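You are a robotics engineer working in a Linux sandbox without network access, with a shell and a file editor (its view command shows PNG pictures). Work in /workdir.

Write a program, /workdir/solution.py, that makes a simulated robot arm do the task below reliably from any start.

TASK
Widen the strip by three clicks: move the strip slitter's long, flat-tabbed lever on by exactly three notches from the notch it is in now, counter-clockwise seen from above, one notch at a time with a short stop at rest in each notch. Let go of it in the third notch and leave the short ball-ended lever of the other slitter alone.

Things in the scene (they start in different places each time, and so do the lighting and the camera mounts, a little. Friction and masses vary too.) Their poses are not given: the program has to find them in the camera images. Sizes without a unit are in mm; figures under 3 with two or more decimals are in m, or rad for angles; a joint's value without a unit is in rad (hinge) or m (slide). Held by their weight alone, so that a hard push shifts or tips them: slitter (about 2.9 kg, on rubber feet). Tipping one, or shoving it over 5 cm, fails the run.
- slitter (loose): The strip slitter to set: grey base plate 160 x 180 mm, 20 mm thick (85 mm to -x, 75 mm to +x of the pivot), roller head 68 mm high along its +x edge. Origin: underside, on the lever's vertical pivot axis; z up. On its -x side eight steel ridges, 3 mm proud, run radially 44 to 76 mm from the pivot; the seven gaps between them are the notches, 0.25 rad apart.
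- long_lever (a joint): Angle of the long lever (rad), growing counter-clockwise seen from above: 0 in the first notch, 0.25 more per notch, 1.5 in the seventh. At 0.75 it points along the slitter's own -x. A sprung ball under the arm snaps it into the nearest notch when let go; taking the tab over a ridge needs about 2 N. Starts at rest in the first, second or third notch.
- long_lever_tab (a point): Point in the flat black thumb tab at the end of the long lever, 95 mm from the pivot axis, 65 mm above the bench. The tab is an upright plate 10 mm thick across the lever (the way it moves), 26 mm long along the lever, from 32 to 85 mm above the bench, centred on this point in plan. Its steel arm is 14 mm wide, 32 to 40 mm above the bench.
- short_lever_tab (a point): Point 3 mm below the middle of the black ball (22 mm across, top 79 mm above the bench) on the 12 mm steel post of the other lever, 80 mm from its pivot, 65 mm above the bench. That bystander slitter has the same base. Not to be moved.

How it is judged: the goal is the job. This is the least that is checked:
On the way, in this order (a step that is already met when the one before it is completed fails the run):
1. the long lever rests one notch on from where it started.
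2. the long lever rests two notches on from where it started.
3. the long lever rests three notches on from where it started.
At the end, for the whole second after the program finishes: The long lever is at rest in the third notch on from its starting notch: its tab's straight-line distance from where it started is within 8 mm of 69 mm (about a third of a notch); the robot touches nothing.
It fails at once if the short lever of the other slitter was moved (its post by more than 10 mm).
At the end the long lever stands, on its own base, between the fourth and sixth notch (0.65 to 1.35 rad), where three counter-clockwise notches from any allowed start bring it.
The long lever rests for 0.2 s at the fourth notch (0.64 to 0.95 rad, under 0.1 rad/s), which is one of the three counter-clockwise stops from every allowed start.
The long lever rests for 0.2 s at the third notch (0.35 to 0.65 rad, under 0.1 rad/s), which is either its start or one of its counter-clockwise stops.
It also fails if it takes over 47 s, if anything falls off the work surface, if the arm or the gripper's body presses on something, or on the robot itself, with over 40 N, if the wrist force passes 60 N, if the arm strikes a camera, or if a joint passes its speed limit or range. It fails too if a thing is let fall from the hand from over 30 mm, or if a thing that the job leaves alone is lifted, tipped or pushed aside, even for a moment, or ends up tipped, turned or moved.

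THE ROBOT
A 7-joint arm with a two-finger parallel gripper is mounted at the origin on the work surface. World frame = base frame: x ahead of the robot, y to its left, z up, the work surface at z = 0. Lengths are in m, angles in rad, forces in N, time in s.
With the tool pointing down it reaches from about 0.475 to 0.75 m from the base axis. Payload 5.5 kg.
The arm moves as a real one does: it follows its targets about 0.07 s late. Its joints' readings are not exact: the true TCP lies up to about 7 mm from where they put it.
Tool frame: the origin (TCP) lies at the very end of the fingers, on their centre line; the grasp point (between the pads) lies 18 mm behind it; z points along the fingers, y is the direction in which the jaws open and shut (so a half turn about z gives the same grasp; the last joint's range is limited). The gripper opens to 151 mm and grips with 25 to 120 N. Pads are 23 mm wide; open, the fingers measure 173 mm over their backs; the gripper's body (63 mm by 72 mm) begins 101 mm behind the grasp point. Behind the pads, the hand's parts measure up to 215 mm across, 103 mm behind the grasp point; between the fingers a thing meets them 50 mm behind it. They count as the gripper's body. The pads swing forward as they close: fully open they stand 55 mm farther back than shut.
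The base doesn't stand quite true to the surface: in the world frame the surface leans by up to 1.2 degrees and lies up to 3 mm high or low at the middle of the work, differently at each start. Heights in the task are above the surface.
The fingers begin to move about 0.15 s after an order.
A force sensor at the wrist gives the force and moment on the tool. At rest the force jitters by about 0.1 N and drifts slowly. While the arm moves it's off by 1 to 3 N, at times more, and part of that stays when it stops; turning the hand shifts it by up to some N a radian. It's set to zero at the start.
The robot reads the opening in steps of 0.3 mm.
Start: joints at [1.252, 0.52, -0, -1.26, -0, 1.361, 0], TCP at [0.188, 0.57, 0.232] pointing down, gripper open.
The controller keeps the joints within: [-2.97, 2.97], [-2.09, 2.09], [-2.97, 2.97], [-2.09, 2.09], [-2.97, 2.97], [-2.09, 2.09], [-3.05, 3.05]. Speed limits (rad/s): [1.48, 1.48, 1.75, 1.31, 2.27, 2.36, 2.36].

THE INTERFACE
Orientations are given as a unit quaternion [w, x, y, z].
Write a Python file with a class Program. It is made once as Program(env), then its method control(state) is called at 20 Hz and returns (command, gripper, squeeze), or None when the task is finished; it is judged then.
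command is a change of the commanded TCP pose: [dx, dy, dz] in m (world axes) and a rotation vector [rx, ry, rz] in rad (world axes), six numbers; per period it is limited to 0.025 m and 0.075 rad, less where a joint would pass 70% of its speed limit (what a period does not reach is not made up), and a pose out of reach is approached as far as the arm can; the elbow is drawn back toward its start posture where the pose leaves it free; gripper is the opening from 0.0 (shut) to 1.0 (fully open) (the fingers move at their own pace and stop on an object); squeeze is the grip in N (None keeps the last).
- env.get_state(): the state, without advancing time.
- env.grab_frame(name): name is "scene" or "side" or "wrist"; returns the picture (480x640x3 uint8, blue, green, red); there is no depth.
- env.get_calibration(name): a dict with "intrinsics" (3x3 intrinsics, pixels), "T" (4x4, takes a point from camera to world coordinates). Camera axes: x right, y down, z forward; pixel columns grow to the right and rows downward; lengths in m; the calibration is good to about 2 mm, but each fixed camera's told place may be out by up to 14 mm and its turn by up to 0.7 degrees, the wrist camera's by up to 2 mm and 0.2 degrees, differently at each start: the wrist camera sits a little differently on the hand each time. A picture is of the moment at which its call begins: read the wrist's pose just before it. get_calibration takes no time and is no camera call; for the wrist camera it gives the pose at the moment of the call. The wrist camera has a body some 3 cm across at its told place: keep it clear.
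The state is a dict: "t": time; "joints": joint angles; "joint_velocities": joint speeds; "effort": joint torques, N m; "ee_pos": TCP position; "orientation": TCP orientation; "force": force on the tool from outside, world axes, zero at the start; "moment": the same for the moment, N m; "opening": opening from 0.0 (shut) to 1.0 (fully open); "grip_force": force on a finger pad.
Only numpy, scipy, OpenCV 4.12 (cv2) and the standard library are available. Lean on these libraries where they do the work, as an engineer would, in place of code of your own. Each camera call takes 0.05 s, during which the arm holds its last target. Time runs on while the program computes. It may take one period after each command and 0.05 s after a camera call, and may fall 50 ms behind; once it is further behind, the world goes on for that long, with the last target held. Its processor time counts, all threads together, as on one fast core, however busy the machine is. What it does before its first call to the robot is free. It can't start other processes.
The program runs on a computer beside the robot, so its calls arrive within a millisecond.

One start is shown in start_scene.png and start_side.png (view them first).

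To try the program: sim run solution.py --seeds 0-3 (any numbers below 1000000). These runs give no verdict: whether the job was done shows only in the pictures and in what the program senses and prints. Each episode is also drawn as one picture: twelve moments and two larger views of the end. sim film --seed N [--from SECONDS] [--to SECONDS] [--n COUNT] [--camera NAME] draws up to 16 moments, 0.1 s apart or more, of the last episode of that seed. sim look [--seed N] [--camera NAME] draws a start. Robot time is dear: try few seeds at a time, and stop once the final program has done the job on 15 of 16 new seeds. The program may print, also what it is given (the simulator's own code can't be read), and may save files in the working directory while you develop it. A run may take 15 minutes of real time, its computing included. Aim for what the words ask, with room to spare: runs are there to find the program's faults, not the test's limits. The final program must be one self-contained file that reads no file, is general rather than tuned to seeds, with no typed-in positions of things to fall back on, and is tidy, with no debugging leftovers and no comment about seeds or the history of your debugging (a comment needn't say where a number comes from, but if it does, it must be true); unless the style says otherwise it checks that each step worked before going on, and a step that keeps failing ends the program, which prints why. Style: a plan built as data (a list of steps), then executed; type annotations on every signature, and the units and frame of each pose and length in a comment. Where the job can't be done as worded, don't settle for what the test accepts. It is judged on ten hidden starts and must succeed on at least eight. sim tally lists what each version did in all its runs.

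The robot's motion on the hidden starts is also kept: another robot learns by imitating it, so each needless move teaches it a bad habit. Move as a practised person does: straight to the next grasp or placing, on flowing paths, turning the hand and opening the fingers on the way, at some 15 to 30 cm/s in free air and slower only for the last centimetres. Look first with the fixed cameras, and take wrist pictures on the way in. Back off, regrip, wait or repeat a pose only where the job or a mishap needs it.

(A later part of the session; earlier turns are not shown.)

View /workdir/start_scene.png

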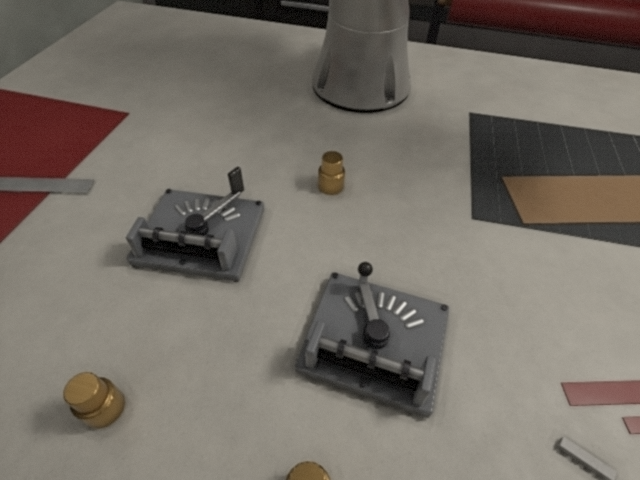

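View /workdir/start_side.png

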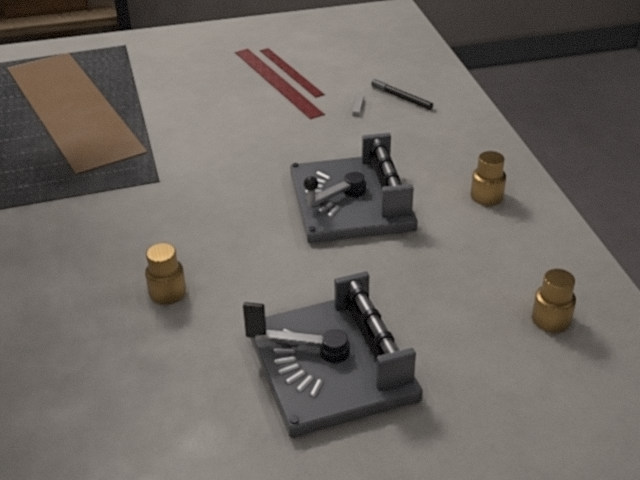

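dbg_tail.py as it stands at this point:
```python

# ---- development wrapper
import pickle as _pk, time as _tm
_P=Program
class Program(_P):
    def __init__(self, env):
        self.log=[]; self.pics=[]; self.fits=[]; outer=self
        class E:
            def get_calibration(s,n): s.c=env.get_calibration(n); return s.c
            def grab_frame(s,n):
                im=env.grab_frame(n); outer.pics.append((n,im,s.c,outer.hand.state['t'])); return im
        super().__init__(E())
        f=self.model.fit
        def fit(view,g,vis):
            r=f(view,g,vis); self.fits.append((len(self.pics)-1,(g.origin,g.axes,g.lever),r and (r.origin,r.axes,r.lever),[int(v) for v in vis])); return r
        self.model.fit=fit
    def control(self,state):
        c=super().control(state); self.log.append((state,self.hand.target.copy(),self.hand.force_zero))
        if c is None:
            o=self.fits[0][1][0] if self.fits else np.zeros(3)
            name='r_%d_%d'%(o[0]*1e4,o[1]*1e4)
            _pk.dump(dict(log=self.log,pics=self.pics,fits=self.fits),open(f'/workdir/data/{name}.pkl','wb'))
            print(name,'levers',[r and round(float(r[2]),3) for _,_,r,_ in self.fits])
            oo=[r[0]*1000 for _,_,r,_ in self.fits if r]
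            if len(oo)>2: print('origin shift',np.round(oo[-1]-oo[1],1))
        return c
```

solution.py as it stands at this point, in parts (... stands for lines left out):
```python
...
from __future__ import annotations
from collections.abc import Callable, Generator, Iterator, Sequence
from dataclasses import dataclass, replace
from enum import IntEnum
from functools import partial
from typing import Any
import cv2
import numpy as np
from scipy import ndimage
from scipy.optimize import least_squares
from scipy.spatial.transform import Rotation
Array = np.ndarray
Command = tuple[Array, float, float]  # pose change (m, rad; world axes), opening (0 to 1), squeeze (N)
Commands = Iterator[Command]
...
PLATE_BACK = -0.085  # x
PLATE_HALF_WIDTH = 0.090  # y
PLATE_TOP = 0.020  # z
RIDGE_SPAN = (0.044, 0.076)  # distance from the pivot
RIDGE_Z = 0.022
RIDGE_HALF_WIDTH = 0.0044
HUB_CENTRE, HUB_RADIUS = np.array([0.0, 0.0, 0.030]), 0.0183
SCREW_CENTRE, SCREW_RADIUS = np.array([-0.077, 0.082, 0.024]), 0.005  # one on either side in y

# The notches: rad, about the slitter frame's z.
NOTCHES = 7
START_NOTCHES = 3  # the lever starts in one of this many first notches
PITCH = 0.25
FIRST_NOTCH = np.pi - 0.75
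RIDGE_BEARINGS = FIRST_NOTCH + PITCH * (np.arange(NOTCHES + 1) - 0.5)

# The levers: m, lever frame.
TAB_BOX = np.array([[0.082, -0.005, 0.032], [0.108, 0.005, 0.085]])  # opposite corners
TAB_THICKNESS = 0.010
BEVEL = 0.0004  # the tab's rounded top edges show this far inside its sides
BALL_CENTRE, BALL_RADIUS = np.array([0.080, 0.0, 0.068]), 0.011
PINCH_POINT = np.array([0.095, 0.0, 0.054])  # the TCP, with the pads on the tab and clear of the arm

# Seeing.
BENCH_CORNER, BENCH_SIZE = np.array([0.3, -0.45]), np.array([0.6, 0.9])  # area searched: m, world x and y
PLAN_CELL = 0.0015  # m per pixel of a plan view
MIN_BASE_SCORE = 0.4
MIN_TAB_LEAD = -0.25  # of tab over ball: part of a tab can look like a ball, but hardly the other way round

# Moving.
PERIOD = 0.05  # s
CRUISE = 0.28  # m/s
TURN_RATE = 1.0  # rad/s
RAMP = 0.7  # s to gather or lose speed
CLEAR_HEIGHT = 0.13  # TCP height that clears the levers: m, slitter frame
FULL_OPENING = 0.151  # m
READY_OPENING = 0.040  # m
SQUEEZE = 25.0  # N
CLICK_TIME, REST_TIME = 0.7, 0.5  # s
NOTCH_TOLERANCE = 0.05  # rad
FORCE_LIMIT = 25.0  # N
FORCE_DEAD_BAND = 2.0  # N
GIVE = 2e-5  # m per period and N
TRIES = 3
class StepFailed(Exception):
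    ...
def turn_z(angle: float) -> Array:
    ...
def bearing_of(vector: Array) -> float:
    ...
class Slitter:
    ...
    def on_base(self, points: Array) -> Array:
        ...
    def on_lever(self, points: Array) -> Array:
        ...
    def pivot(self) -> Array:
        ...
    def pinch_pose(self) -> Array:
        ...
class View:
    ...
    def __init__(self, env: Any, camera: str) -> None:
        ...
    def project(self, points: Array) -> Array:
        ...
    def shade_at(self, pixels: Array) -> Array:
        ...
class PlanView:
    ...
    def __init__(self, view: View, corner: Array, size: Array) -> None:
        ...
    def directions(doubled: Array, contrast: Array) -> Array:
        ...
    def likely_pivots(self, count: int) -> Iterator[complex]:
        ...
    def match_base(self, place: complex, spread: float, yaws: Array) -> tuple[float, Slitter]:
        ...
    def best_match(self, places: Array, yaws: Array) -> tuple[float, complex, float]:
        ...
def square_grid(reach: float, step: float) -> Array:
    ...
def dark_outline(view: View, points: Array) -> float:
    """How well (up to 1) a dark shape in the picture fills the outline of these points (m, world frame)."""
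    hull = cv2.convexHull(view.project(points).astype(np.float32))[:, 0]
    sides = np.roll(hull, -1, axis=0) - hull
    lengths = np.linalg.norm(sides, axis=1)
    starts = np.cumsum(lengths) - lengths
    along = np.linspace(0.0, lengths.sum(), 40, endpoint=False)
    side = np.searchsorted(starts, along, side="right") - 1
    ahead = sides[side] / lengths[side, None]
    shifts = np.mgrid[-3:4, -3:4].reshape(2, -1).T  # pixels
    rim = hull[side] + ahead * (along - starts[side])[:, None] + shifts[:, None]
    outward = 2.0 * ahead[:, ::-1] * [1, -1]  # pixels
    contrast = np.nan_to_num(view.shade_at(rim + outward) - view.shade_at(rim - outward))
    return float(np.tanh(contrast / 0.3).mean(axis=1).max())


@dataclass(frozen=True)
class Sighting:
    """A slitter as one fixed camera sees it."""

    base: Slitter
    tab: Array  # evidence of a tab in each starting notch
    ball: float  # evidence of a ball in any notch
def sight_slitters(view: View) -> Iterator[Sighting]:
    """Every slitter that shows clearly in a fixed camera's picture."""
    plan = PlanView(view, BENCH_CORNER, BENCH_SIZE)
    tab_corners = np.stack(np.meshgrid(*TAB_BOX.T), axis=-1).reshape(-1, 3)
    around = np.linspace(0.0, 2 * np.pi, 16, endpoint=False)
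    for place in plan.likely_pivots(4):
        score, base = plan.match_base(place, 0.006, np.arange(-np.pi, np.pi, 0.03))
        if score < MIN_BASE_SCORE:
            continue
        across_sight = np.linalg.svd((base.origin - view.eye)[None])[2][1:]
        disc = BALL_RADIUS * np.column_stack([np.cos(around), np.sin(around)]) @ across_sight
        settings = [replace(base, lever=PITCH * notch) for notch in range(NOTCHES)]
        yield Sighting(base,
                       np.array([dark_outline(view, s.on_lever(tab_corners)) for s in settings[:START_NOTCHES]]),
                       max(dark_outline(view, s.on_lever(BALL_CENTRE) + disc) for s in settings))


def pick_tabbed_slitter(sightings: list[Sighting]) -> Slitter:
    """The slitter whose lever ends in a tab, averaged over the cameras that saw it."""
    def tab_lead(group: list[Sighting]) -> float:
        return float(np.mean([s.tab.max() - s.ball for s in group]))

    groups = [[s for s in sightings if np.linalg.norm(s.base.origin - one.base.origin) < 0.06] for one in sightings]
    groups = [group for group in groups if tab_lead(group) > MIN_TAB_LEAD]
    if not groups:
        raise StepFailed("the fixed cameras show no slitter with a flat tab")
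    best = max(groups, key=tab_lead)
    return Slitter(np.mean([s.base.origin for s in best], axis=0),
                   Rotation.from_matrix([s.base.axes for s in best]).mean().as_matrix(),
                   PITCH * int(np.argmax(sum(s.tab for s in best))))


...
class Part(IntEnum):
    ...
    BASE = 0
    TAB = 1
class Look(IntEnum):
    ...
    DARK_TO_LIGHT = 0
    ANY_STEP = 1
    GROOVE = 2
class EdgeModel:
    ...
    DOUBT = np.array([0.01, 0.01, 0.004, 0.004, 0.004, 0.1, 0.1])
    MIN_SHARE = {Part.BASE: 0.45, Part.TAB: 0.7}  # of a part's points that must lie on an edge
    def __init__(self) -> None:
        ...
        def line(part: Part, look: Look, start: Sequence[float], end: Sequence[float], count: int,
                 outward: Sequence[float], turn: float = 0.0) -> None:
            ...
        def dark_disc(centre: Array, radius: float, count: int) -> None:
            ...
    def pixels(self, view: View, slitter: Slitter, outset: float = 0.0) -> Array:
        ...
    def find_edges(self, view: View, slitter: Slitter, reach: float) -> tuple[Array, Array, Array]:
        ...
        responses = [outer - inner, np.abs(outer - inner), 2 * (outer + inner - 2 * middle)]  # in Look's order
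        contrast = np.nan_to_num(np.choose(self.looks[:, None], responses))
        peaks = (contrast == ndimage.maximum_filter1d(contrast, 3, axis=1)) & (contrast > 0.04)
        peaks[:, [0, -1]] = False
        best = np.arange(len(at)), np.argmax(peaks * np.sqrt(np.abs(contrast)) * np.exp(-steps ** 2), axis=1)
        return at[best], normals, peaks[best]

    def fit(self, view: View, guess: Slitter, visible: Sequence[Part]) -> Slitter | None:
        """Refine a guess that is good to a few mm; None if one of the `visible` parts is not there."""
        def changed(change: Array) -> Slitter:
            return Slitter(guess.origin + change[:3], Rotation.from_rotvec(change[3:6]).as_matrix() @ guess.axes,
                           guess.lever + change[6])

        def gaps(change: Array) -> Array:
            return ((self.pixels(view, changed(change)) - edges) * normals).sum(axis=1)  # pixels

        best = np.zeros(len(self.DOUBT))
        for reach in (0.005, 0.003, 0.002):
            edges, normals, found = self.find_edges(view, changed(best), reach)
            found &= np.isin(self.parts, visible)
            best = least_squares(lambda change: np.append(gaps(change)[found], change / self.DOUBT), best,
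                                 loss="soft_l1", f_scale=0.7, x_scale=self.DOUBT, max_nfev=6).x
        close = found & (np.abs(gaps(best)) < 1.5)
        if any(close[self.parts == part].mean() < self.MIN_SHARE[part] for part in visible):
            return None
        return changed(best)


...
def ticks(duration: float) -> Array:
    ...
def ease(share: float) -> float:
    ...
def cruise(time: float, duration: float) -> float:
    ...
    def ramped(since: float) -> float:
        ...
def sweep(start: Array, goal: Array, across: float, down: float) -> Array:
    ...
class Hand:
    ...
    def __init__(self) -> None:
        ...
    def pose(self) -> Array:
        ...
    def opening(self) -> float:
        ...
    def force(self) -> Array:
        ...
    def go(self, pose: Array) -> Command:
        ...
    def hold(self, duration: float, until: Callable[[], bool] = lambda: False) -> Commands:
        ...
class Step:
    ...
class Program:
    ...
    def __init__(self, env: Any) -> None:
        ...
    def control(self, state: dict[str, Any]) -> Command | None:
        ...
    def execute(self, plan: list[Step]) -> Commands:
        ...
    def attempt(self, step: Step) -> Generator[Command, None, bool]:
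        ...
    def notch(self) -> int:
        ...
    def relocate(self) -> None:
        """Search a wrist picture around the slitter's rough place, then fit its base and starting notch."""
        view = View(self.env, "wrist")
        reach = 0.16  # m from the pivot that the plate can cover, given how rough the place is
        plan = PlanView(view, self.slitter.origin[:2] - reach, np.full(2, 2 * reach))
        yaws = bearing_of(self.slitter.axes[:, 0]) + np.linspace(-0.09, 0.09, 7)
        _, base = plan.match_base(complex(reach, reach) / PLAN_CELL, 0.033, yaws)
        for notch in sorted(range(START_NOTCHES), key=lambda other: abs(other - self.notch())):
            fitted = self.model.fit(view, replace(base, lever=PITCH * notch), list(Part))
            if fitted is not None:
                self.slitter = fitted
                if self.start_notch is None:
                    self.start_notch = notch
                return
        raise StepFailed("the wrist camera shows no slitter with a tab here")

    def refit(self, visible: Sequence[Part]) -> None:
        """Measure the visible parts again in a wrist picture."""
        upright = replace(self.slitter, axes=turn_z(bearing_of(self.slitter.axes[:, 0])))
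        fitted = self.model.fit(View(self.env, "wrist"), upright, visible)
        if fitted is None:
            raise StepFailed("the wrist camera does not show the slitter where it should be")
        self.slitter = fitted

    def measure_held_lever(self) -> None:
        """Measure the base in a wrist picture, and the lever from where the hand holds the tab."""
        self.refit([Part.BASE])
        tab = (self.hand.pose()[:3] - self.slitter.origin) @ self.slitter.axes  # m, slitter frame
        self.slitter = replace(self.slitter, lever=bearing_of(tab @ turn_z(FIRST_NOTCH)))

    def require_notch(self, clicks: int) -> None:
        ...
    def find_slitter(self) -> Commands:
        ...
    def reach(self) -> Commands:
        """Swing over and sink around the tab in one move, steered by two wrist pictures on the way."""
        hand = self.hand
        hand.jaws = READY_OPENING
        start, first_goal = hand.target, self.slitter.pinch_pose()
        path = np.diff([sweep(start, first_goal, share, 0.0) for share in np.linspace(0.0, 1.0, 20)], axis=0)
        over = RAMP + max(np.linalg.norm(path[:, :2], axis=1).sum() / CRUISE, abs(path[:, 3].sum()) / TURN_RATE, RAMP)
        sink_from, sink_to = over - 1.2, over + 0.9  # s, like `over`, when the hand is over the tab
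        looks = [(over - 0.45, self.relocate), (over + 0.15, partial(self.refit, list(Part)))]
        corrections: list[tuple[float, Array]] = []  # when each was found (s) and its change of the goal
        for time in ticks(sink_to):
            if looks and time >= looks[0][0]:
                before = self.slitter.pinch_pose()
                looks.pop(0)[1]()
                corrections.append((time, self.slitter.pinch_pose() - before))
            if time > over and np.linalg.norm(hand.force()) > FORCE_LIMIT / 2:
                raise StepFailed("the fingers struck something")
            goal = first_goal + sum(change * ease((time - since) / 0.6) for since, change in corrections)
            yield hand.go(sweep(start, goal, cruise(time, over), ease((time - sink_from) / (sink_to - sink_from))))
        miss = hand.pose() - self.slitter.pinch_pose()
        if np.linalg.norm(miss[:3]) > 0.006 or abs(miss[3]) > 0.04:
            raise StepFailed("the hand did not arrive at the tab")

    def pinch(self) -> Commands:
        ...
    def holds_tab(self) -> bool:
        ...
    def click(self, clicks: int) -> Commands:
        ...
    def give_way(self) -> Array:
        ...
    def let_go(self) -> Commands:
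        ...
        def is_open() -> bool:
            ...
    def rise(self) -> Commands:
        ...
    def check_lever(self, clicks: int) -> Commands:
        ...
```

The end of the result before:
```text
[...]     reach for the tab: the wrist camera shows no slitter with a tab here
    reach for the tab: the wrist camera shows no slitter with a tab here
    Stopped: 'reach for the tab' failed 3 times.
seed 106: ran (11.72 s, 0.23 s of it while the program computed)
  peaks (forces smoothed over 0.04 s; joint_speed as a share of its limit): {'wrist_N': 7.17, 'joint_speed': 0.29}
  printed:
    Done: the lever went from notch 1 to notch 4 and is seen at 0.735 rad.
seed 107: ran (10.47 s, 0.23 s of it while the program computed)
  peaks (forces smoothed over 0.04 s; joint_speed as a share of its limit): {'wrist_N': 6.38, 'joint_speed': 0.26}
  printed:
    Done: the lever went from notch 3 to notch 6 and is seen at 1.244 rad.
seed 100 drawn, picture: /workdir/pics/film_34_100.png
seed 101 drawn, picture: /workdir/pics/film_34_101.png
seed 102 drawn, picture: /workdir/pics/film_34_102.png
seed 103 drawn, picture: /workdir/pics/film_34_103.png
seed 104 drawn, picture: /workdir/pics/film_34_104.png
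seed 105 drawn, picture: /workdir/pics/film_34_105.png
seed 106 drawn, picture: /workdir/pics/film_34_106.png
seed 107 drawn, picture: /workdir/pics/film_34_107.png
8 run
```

```bash
cd /workdir; mkdir -p old; mv data/r_* old/; cat solution.py dbg_tail.py > dbg.py; sim run dbg.py --seeds 100-102 | grep r_;  sim run dbg.py --seeds 105 | grep r_
cat > t8.py <<'E'
import pickle,glob,sys
from solution import *
np.set_printoptions(precision=3,suppress=True,linewidth=200)
M=EdgeModel(); M.MIN_SHARE={0:-1,1:-1}
class E:
    def __init__(s,p): s.p=p
    def get_calibration(s,n): return s.p[2]
    def grab_frame(s,n): return s.p[1]
def shares(v,s):
    e,n,f=M.find_edges(v,s,0.002); c=f&(np.abs(((M.pixels(v,s)-e)*n).sum(1))<1.5)
    return np.array([c[M.parts==p].mean() for p in Part])
rows=[]
for f in sorted(glob.glob('data/r_*')):
    d=pickle.load(open(f,'rb')); seen=set(); ims=[]
    for k,g,r,vis in d['fits']:
        if k in seen: continue
        seen.add(k); p=d['pics'][k]; v=View(E(p),'w'); s=M.fit(v,Slitter(*g),list(Part))
        print(f,k,r is not None,g[0]*1000,s.origin*1000,g[2],s.lever,shares(v,s))
        o=cv2.resize(p[1][:280,170:530],None,fx=1.8,fy=1.8)
        for S,c in ((Slitter(*g),(0,0,255)),(s,(0,255,0))):
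            for q in M.pixels(v,S): cv2.circle(o,tuple(((q-[170,0]+.5)*1.8).astype(int)),1,c,-1)
        ims.append(o)
    rows.append(np.hstack(ims[:3]))
cv2.imwrite('pics/z.png',np.vstack(rows))
E
python3 t8.py
```

View /workdir/pics/z.png

```text
    r_6615_1830 levers [None, None, None, None, None, None, None, None, None]
    r_5834_-1485 levers [None, None, None, None, None, None, None, None, None]
    r_5715_1800 levers [-0.007, None, None, None, None, None, None, None]
    r_6360_2054 levers [None, None, None, None, None, None, None, None, None]
data/r_5715_1800.pkl 2 True [571.5 180.    0. ] [569.026 179.478  -6.266] 0.0 -0.006664832308999719 [0.762 0.85 ]
data/r_5715_1800.pkl 3 False [569.026 179.478  -6.266] [568.782 179.645  -5.364] -0.006664832308999719 -0.025388162431741662 [0.762 0.4  ]
data/r_5715_1800.pkl 4 False [569.026 177.978   0.   ] [568.743 179.889  -4.033] 0.0 -0.03925807503858513 [0.786 0.3  ]
data/r_5715_1800.pkl 5 False [569.026 177.978   0.   ] [568.706 179.848  -3.492] 0.0 -0.03818832803269946 [0.792 0.45 ]
data/r_5834_-1485.pkl 2 False [ 583.5 -148.5    0. ] [ 584.748 -149.011   -1.312] 0.0 0.04194389074971405 [0.839 0.5  ]
data/r_5834_-1485.pkl 3 False [ 583.5 -150.     0. ] [ 584.48  -148.574   -1.916] 0.0 0.04271393590723805 [0.833 0.4  ]
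data/r_5834_-1485.pkl 4 False [ 583.5 -148.5    0. ] [ 584.504 -148.677   -2.101] 0.0 0.042172138387461235 [0.851 0.4  ]
data/r_6360_2054.pkl 2 False [636.  205.5   0. ] [636.365 207.347   4.458] 0.25 0.21563048317354824 [0.786 0.4  ]
data/r_6360_2054.pkl 3 False [636. 207.   0.] [635.872 207.649   3.513] 0.25 0.21547846933721082 [0.881 0.4  ]
data/r_6360_2054.pkl 4 False [636. 207.   0.] [635.713 207.685   2.927] 0.25 0.214448052500207 [0.857 0.4  ]
data/r_6615_1830.pkl 2 False [661.5 183.    0. ] [662.136 181.648   2.223] 0.0 0.010169451631792305 [0.536 0.4  ]
data/r_6615_1830.pkl 3 False [661.5 183.    0. ] [662.769 181.725  -1.478] 0.0 0.025534246081074314 [0.845 0.4  ]
data/r_6615_1830.pkl 4 False [661.5 183.    0. ] [662.707 181.959  -1.588] 0.0 0.02547048226240518 [0.857 0.4  ]
```

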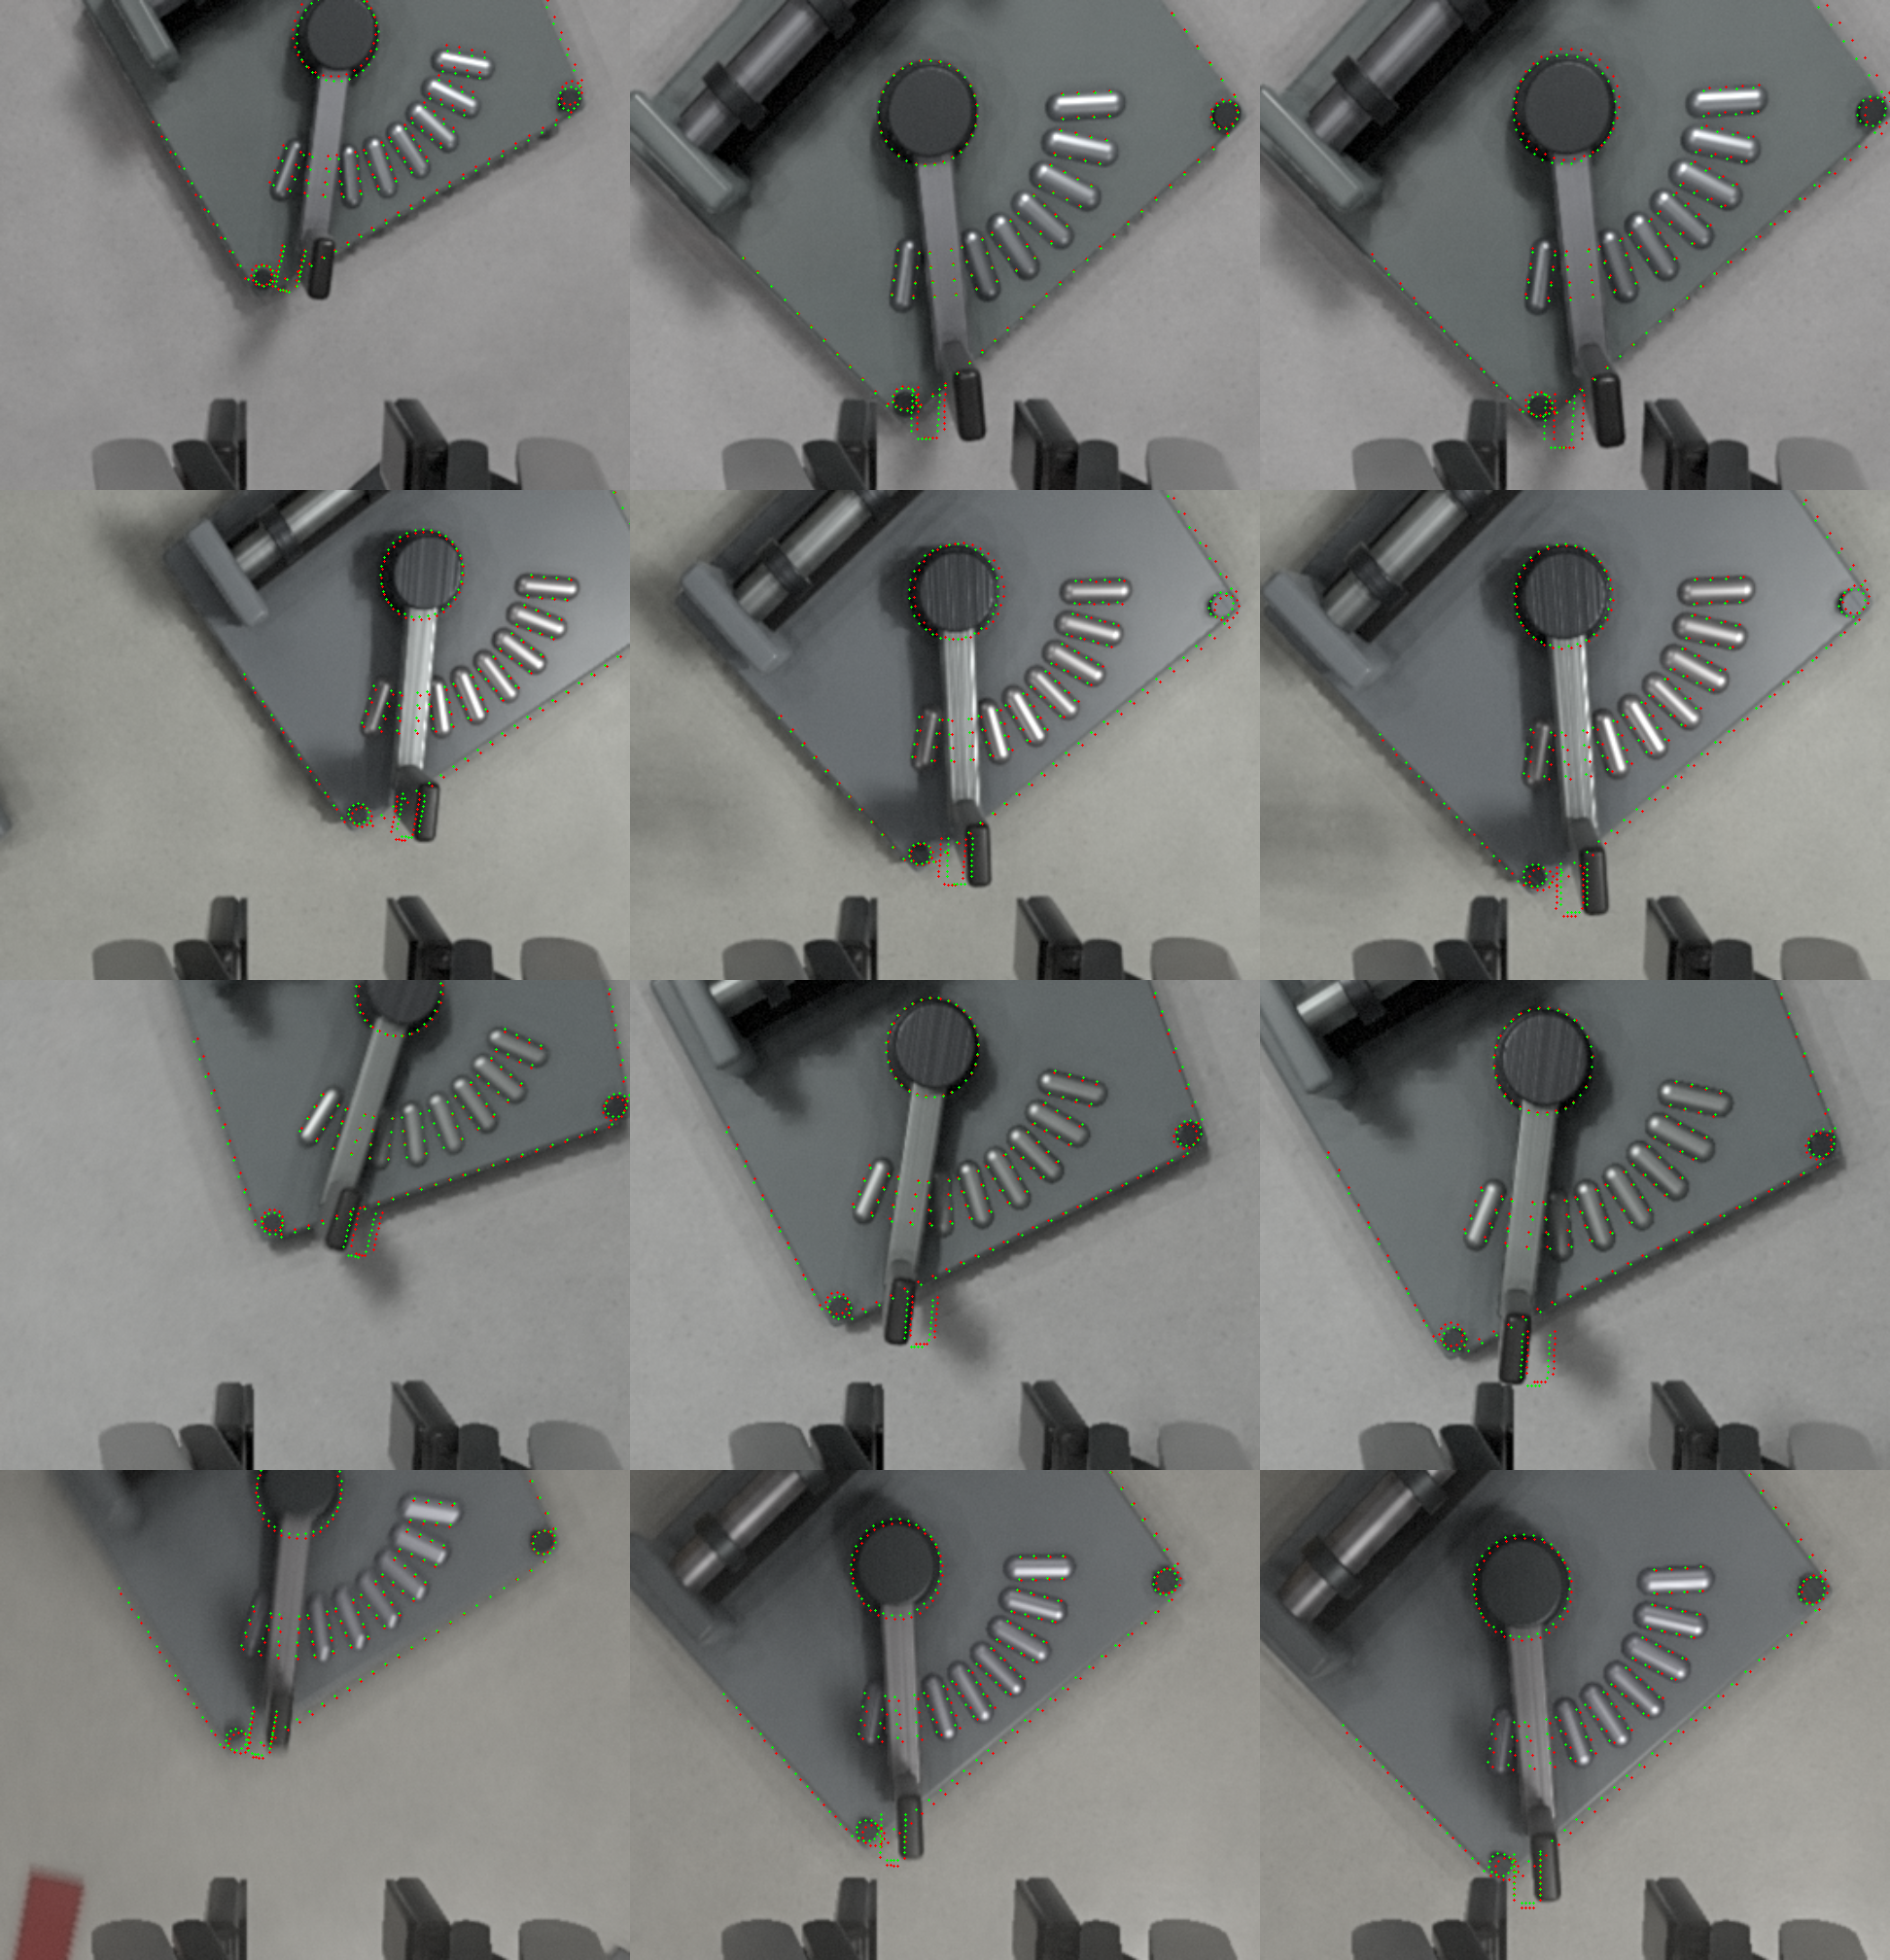

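```bash
cd /workdir; cat > t9.py <<'E'
import pickle,glob,sys
from solution import *
np.set_printoptions(precision=3,suppress=True,linewidth=200)
M=EdgeModel(); M.MIN_SHARE={0:-1,1:-1}
class E:
    def __init__(s,p): s.p=p
    def get_calibration(s,n): return s.p[2]
    def grab_frame(s,n): return s.p[1]
tc=np.stack(np.meshgrid(*TAB_BOX.T), axis=-1).reshape(-1, 3)
rows=[]
for f in sorted(glob.glob('data/r_*'))+sorted(glob.glob('old/r_*'))[:3]:
    d=pickle.load(open(f,'rb')); ims=[]; o0=d['fits'][0][1][0]
    for p in d['pics'][:2]+[d['pics'][3]]:
        v=View(E(p),'w')
        if p[0]=='wrist':
            g=[x[1] for x in d['fits'] if x[0]==3][0]; b=M.fit(v,Slitter(*g),[Part.BASE])
        else:
            c=[s.base for s in sight_slitters(v) if np.linalg.norm(s.base.origin-o0)<.06]
            if not c: ims.append(np.zeros((600,600,3),np.uint8)); continue
            b=c[0]
        A=np.arange(-.15,.7,.01); sc=np.array([dark_outline(v,replace(b,lever=a).on_lever(tc)) for a in A])
        print(f,p[0],'lever %.3f'%A[sc>sc.max()-.03].mean(),'%.2f'%sc.max())
        c=v.project(b.on_base(np.array([-.03,0,.03]))); w=300 if p[0]=='wrist' else 170
        im=cv2.resize(cv2.getRectSubPix(p[1],(w,w),tuple(c)),(600,600),interpolation=cv2.INTER_CUBIC)
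        ims.append(cv2.convertScaleAbs(im,alpha=1.4))
    rows.append(np.hstack(ims))
cv2.imwrite('pics/z.png',np.vstack(rows[:3]))
E
python3 t9.py
```

View /workdir/pics/z.png

View /workdir/pics/film_34_104.png

```text
data/r_5715_1800.pkl scene lever 0.140 0.80
data/r_5715_1800.pkl side lever 0.045 0.68
data/r_5715_1800.pkl wrist lever 0.130 0.49
data/r_5834_-1485.pkl scene lever 0.119 0.85
data/r_5834_-1485.pkl side lever 0.085 0.63
data/r_5834_-1485.pkl wrist lever 0.125 0.52
data/r_6360_2054.pkl scene lever 0.150 0.82
data/r_6360_2054.pkl side lever 0.140 0.78
data/r_6360_2054.pkl wrist lever 0.135 0.46
data/r_6615_1830.pkl scene lever 0.115 0.71
data/r_6615_1830.pkl side lever 0.065 0.68
data/r_6615_1830.pkl wrist lever 0.095 0.61
old/r_5534_-1859.pkl scene lever 0.540 0.76
old/r_5534_-1859.pkl side lever 0.495 0.79
old/r_5534_-1859.pkl wrist lever 0.490 0.68
old/r_5595_-1800.pkl scene lever 0.060 0.67
old/r_5595_-1800.pkl side lever 0.051 0.74
old/r_5595_-1800.pkl wrist lever 0.030 0.45
old/r_5609_1739.pkl scene lever 0.280 0.81
old/r_5609_1739.pkl side lever 0.225 0.75
old/r_5609_1739.pkl wrist lever 0.260 0.61
```

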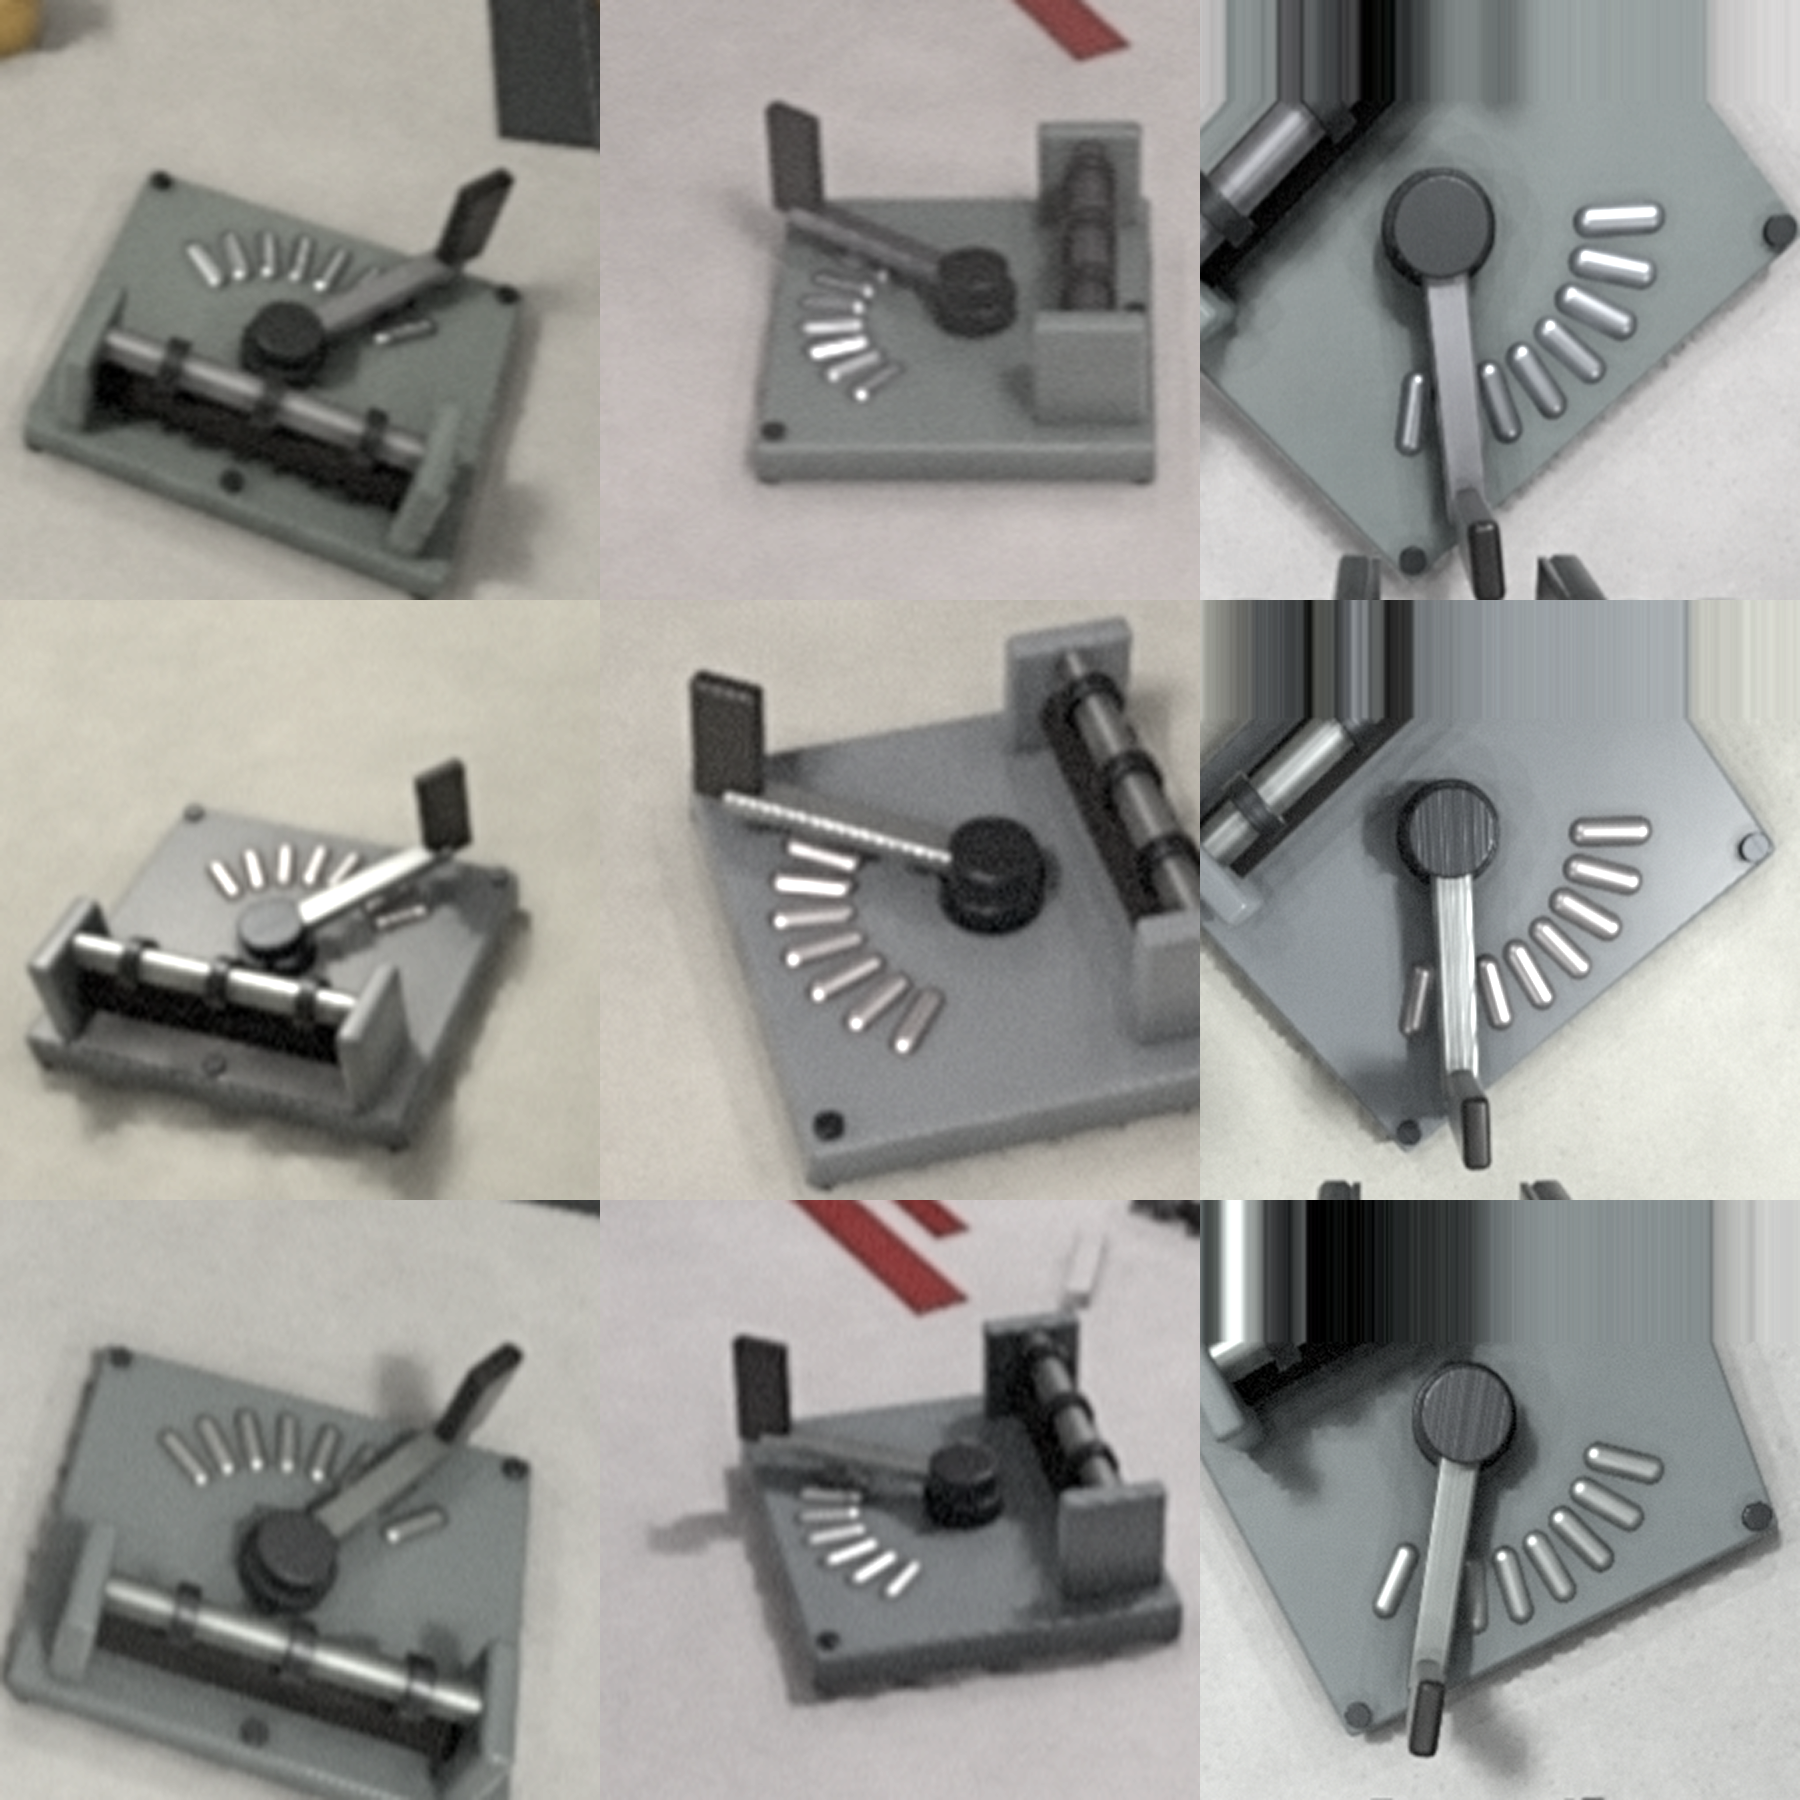

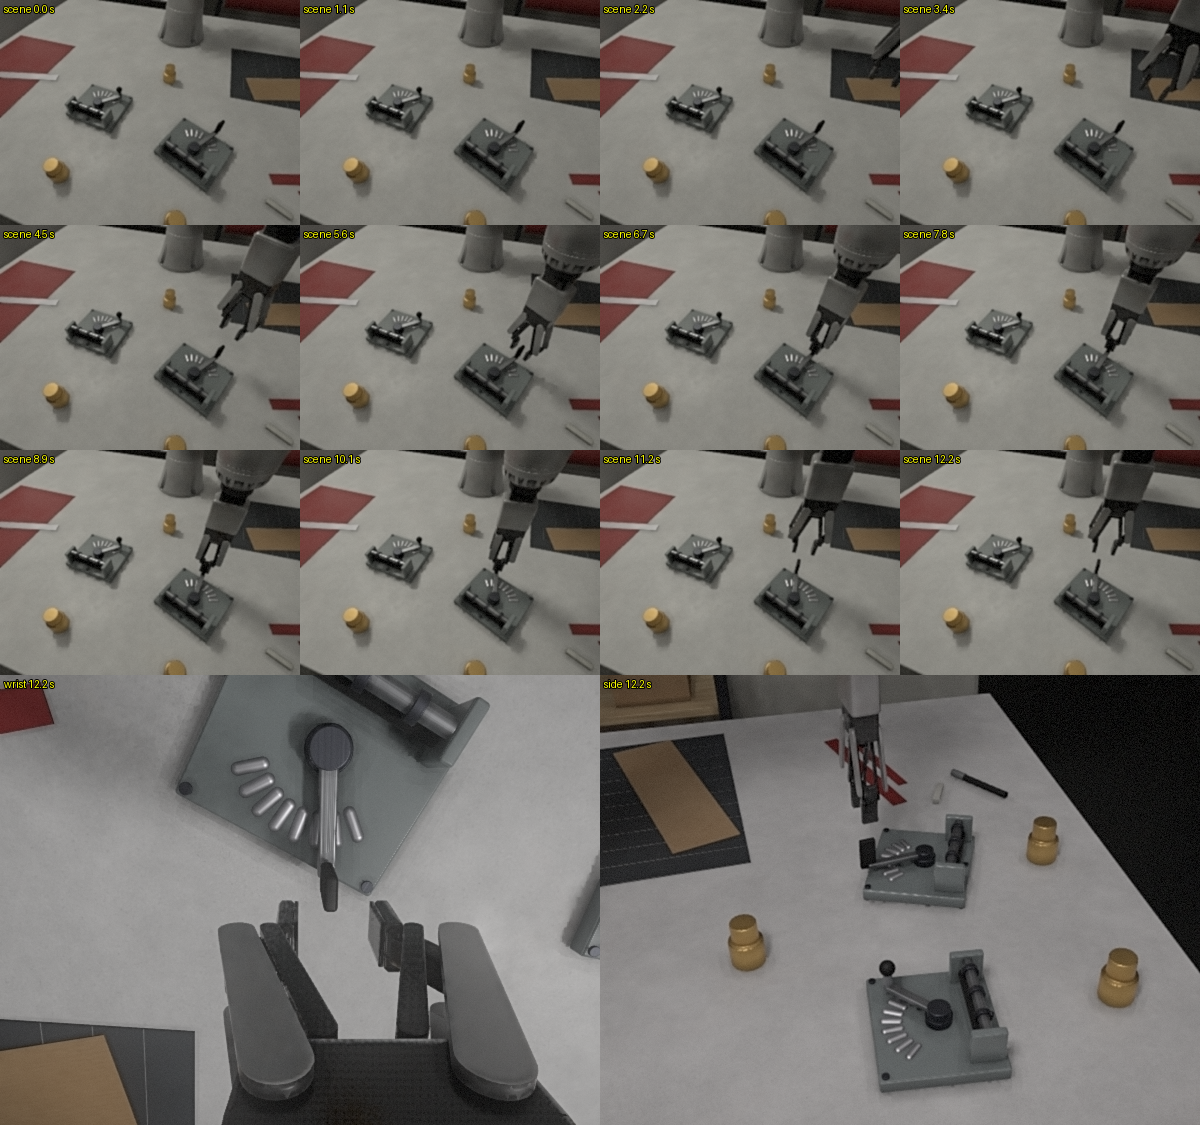

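```bash
cd /workdir; python3 - <<'E'
s=open('solution.py').read()
def R(a,b):
    global s
    assert a in s,a
    s=s.replace(a,b)
R("START_NOTCHES = 3  # the lever starts in one of this many first notches\n","")
R("RIDGE_BEARINGS = FIRST_NOTCH + PITCH * (np.arange(NOTCHES + 1) - 0.5)\n","RIDGE_BEARINGS = FIRST_NOTCH + PITCH * (np.arange(NOTCHES + 1) - 0.5)\nSTART_ANGLES = np.arange(-0.06, 0.67, 0.01)  # lever angles searched at the start, from the first notch\n")
R("# evidence of a tab in each starting notch","# evidence of a tab at each of ROUGH_ANGLES")
R("    ball: float  # evidence of a ball in any notch","    ball: float  # evidence of a ball at any angle")
R("""        settings = [replace(base, lever=PITCH * notch) for notch in range(NOTCHES)]
        yield Sighting(base,
                       np.array([dark_outline(view, s.on_lever(tab_corners)) for s in settings[:START_NOTCHES]]),
                       max(dark_outline(view, s.on_lever(BALL_CENTRE) + disc) for s in settings))
""","""        tab = [dark_outline(view, replace(base, lever=angle).on_lever(tab_corners)) for angle in ROUGH_ANGLES]
        ball = [dark_outline(view, replace(base, lever=angle).on_lever(BALL_CENTRE) + disc)
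                for angle in np.arange(2 * NOTCHES - 1) * PITCH / 2]
        yield Sighting(base, np.array(tab), max(ball))
""")
R("START_ANGLES = np.arange(-0.06, 0.67, 0.01)  # lever angles searched at the start, from the first notch\n","")
R("PLAN_CELL = 0.0015 ","ROUGH_ANGLES = np.arange(0.0, 0.63, PITCH / 4)  # lever angles tried in the fixed cameras' pictures\nFINE_ANGLES = np.arange(-0.06, 0.69, 0.01)  # and in the first wrist picture\nPLAN_CELL = 0.0015 ")
R("PITCH * int(np.argmax(sum(s.tab for s in best))))","float(ROUGH_ANGLES[np.argmax(sum(s.tab for s in best))]))")
R("    def fit(self,",'''    def find_tab(self, view: View, base: Slitter) -> Slitter:
        """The base with its lever set to where the picture is most like the dark top of the tab."""
        tab = self.parts == Part.TAB
        outline = self.points[tab] + np.array([-0.0015, 0.0015])[:, None, None] * self.normals[tab]
        settings = [replace(base, lever=angle) for angle in FINE_ANGLES]
        shades = view.shade_at(view.project(np.array([setting.on_lever(outline) for setting in settings])))
        contrast = np.nan_to_num(shades[:, 1] - shades[:, 0])
        return settings[int(np.argmax(np.tanh(contrast / 0.3).mean(axis=1)))]

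    def fit(self,''')
a=s.index("        for notch in sorted(range(START"); b=s.index("    def refit(")
s=s[:a]+'''        self.slitter = self.fitted(view, self.model.find_tab(view, self.fitted(view, base, [Part.BASE])), list(Part))
        if self.start_notch is None:
            self.start_notch = self.notch()

'''+s[b:]
a=s.index("        upright = replace("); b=s.index("    def measure_held_lever")
s=s[:a]+'''        self.slitter = self.fitted(View(self.env, "wrist"), self.slitter, visible)

'''+s[b:]
s=s.replace("self.fitted(","self.model.fit(")
R("-> Slitter | None:\n        \"\"\"Refine a guess that is good to a few mm; None if one of the `visible` parts is not there.\"\"\"\n","-> Slitter:\n        \"\"\"Refine a guess that is good to a few mm; fails if one of the `visible` parts is not there.\"\"\"\n        upright = turn_z(bearing_of(guess.axes[:, 0]))\n\n")
R(".as_matrix() @ guess.axes,",".as_matrix() @ upright,")
R("""        if any(close[self.parts == part].mean() < self.MIN_SHARE[part] for part in visible):
            return None
""","""        for part in visible:
            if close[self.parts == part].mean() < self.MIN_SHARE[part]:
                raise StepFailed(f"the wrist camera does not show the {part.name.lower()} where it should be")
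""")
R("over - 1.2, over + 0.9","over - 1.0, over + 1.1")
R("(over - 0.45, self.relocate), (over + 0.15,","(over - 0.2, self.relocate), (over + 0.35,")
open('solution.py','w').write(s)
t=open('dbg_tail.py').read()
t=t.replace("r=f(view,g,vis); self.fits.append((len(self.pics)-1,(g.origin,g.axes,g.lever),r and (r.origin,r.axes,r.lever),[int(v) for v in vis])); return r",
"r=None\n            try: r=f(view,g,vis); return r\n            finally: self.fits.append((len(self.pics)-1,(g.origin,g.axes,g.lever),r and (r.origin,r.axes,r.lever),[int(v) for v in vis]))")
t=t.replace("oo[-1]-oo[1]","oo[-1]-oo[2]")
open('dbg_tail.py','w').write(t)
E
cat > exp_tail.py <<'E'

_Q=Program
class Program(_Q):
    def __init__(self,env):
        super().__init__(env); self.commands=self.exp()
    def turn(self,goal,T,log=False):
        hand=self.hand; start=self.slitter.lever; pivot=self.slitter.pivot(); out=[]
        for time in ticks(T+.3):
            lever=start+(goal-start)*min(time/T,1); turn,give=lever-self.slitter.lever,self.give_way()
            point=pivot+turn_z(turn)@(hand.target[:3]-pivot)+give; pivot=pivot+give
            self.slitter=replace(self.slitter,lever=lever)
            yield hand.go(np.append(point,hand.target[3]+turn))
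            out.append((lever-(goal-start)/T*.07,(-(turn_z(hand.target[3]).T@hand.force())[1]*.095+hand.state['moment'][2])/.095))
        if log: print(' '.join('%.2f:%.1f'%o for o in out[::2]))
    def exp(self):
        self.hand.target=self.hand.pose()
        yield from self.find_slitter(); yield from self.reach(); print('start',self.slitter.lever)
        yield from self.pinch()
        yield from self.turn(0.6,4,True); yield from self.turn(0.1,4,True)
        for a in (0.20,0.30,0.34,0.375,0.41,0.45,0.625,0.70,0.75,0.82,0.875):
            self.measure_held_lever(); yield from self.turn(a,.5); self.measure_held_lever(); h=self.slitter.lever
            yield from self.let_go(); yield from self.hand.hold(.6)
            v=View(self.env,'wrist'); global FINE_ANGLES; FINE_ANGLES=np.arange(a-.15,a+.15,.01); self.model.MIN_SHARE={0:.3,1:0}
            s=self.model.fit(v,self.model.find_tab(v,self.slitter),list(Part)); print('let go at %.3f -> %.3f'%(h,s.lever))
            yield from self.pinch()
        yield from self.let_go(); yield from self.rise()
E
cat solution.py exp_tail.py > exp.py; sim run exp.py --seeds 101
```

```text
seed 101: ran (41.11 s, 0.21 s of it while the program computed)
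  peaks (forces smoothed over 0.04 s; joint_speed as a share of its limit): {'wrist_N': 8.95, 'joint_speed': 0.28}
  printed:
    start 0.11341585624474051
    0.11:-0.8 0.12:-1.6 0.13:-1.2 0.15:-0.2 0.16:-0.0 0.17:0.0 0.18:0.1 0.20:-0.4 0.21:0.6 0.22:0.9 0.23:0.8 0.24:0.2 0.26:-2.6 0.27:-3.0 0.28:-3.2 0.29:-2.6 0.30:-2.4 0.32:-2.3 0.33:-1.3 0.34:-1.4 0.35:-1.8 0.37:-1.9 0.38:-1.1 0.39:-0.7 0.40:-0.8 0.41:-0.6 0.43:-0.2 0.44:0.1 0.45:-0.4 0.46:0.4 0.48:0.3 0.49:0.6 0.50:-0.5 0.51:-3.5 0.52:-3.0 0.54:-3.4 0.55:-2.7 0.56:-2.6 0.57:-2.0 0.59:-2.2 0.59:-1.1 0.59:-1.5 0.59:-1.2
    0.60:-0.6 0.59:-0.7 0.58:-1.0 0.57:-0.8 0.55:-1.2 0.54:-1.6 0.53:-1.5 0.52:-2.0 0.50:0.8 0.49:2.7 0.48:1.9 0.46:1.7 0.45:1.9 0.44:1.4 0.43:1.3 0.41:0.7 0.40:0.4 0.39:0.7 0.38:0.8 0.36:0.0 0.35:-0.0 0.34:-0.5 0.33:-0.9 0.31:-0.7 0.30:-0.8 0.29:-1.7 0.28:-1.3 0.26:-1.7 0.25:0.6 0.24:2.3 0.23:2.3 0.21:1.6 0.20:1.9 0.19:1.6 0.18:1.0 0.16:1.5 0.15:1.5 0.14:0.9 0.13:0.7 0.11:0.5 0.11:-0.3 0.11:-0.3 0.11:-0.2
    let go at 0.199 -> 0.243
    let go at 0.297 -> 0.245
    let go at 0.343 -> 0.338
    let go at 0.377 -> 0.372
    let go at 0.412 -> 0.409
    let go at 0.448 -> 0.497
    let go at 0.621 -> 0.614
    let go at 0.701 -> 0.746
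    let go at 0.747 -> 0.744
    let go at 0.820 -> 0.744
    let go at 0.876 -> 0.871
seed 101 drawn, picture: /workdir/pics/film_39_101.png
1 run
```

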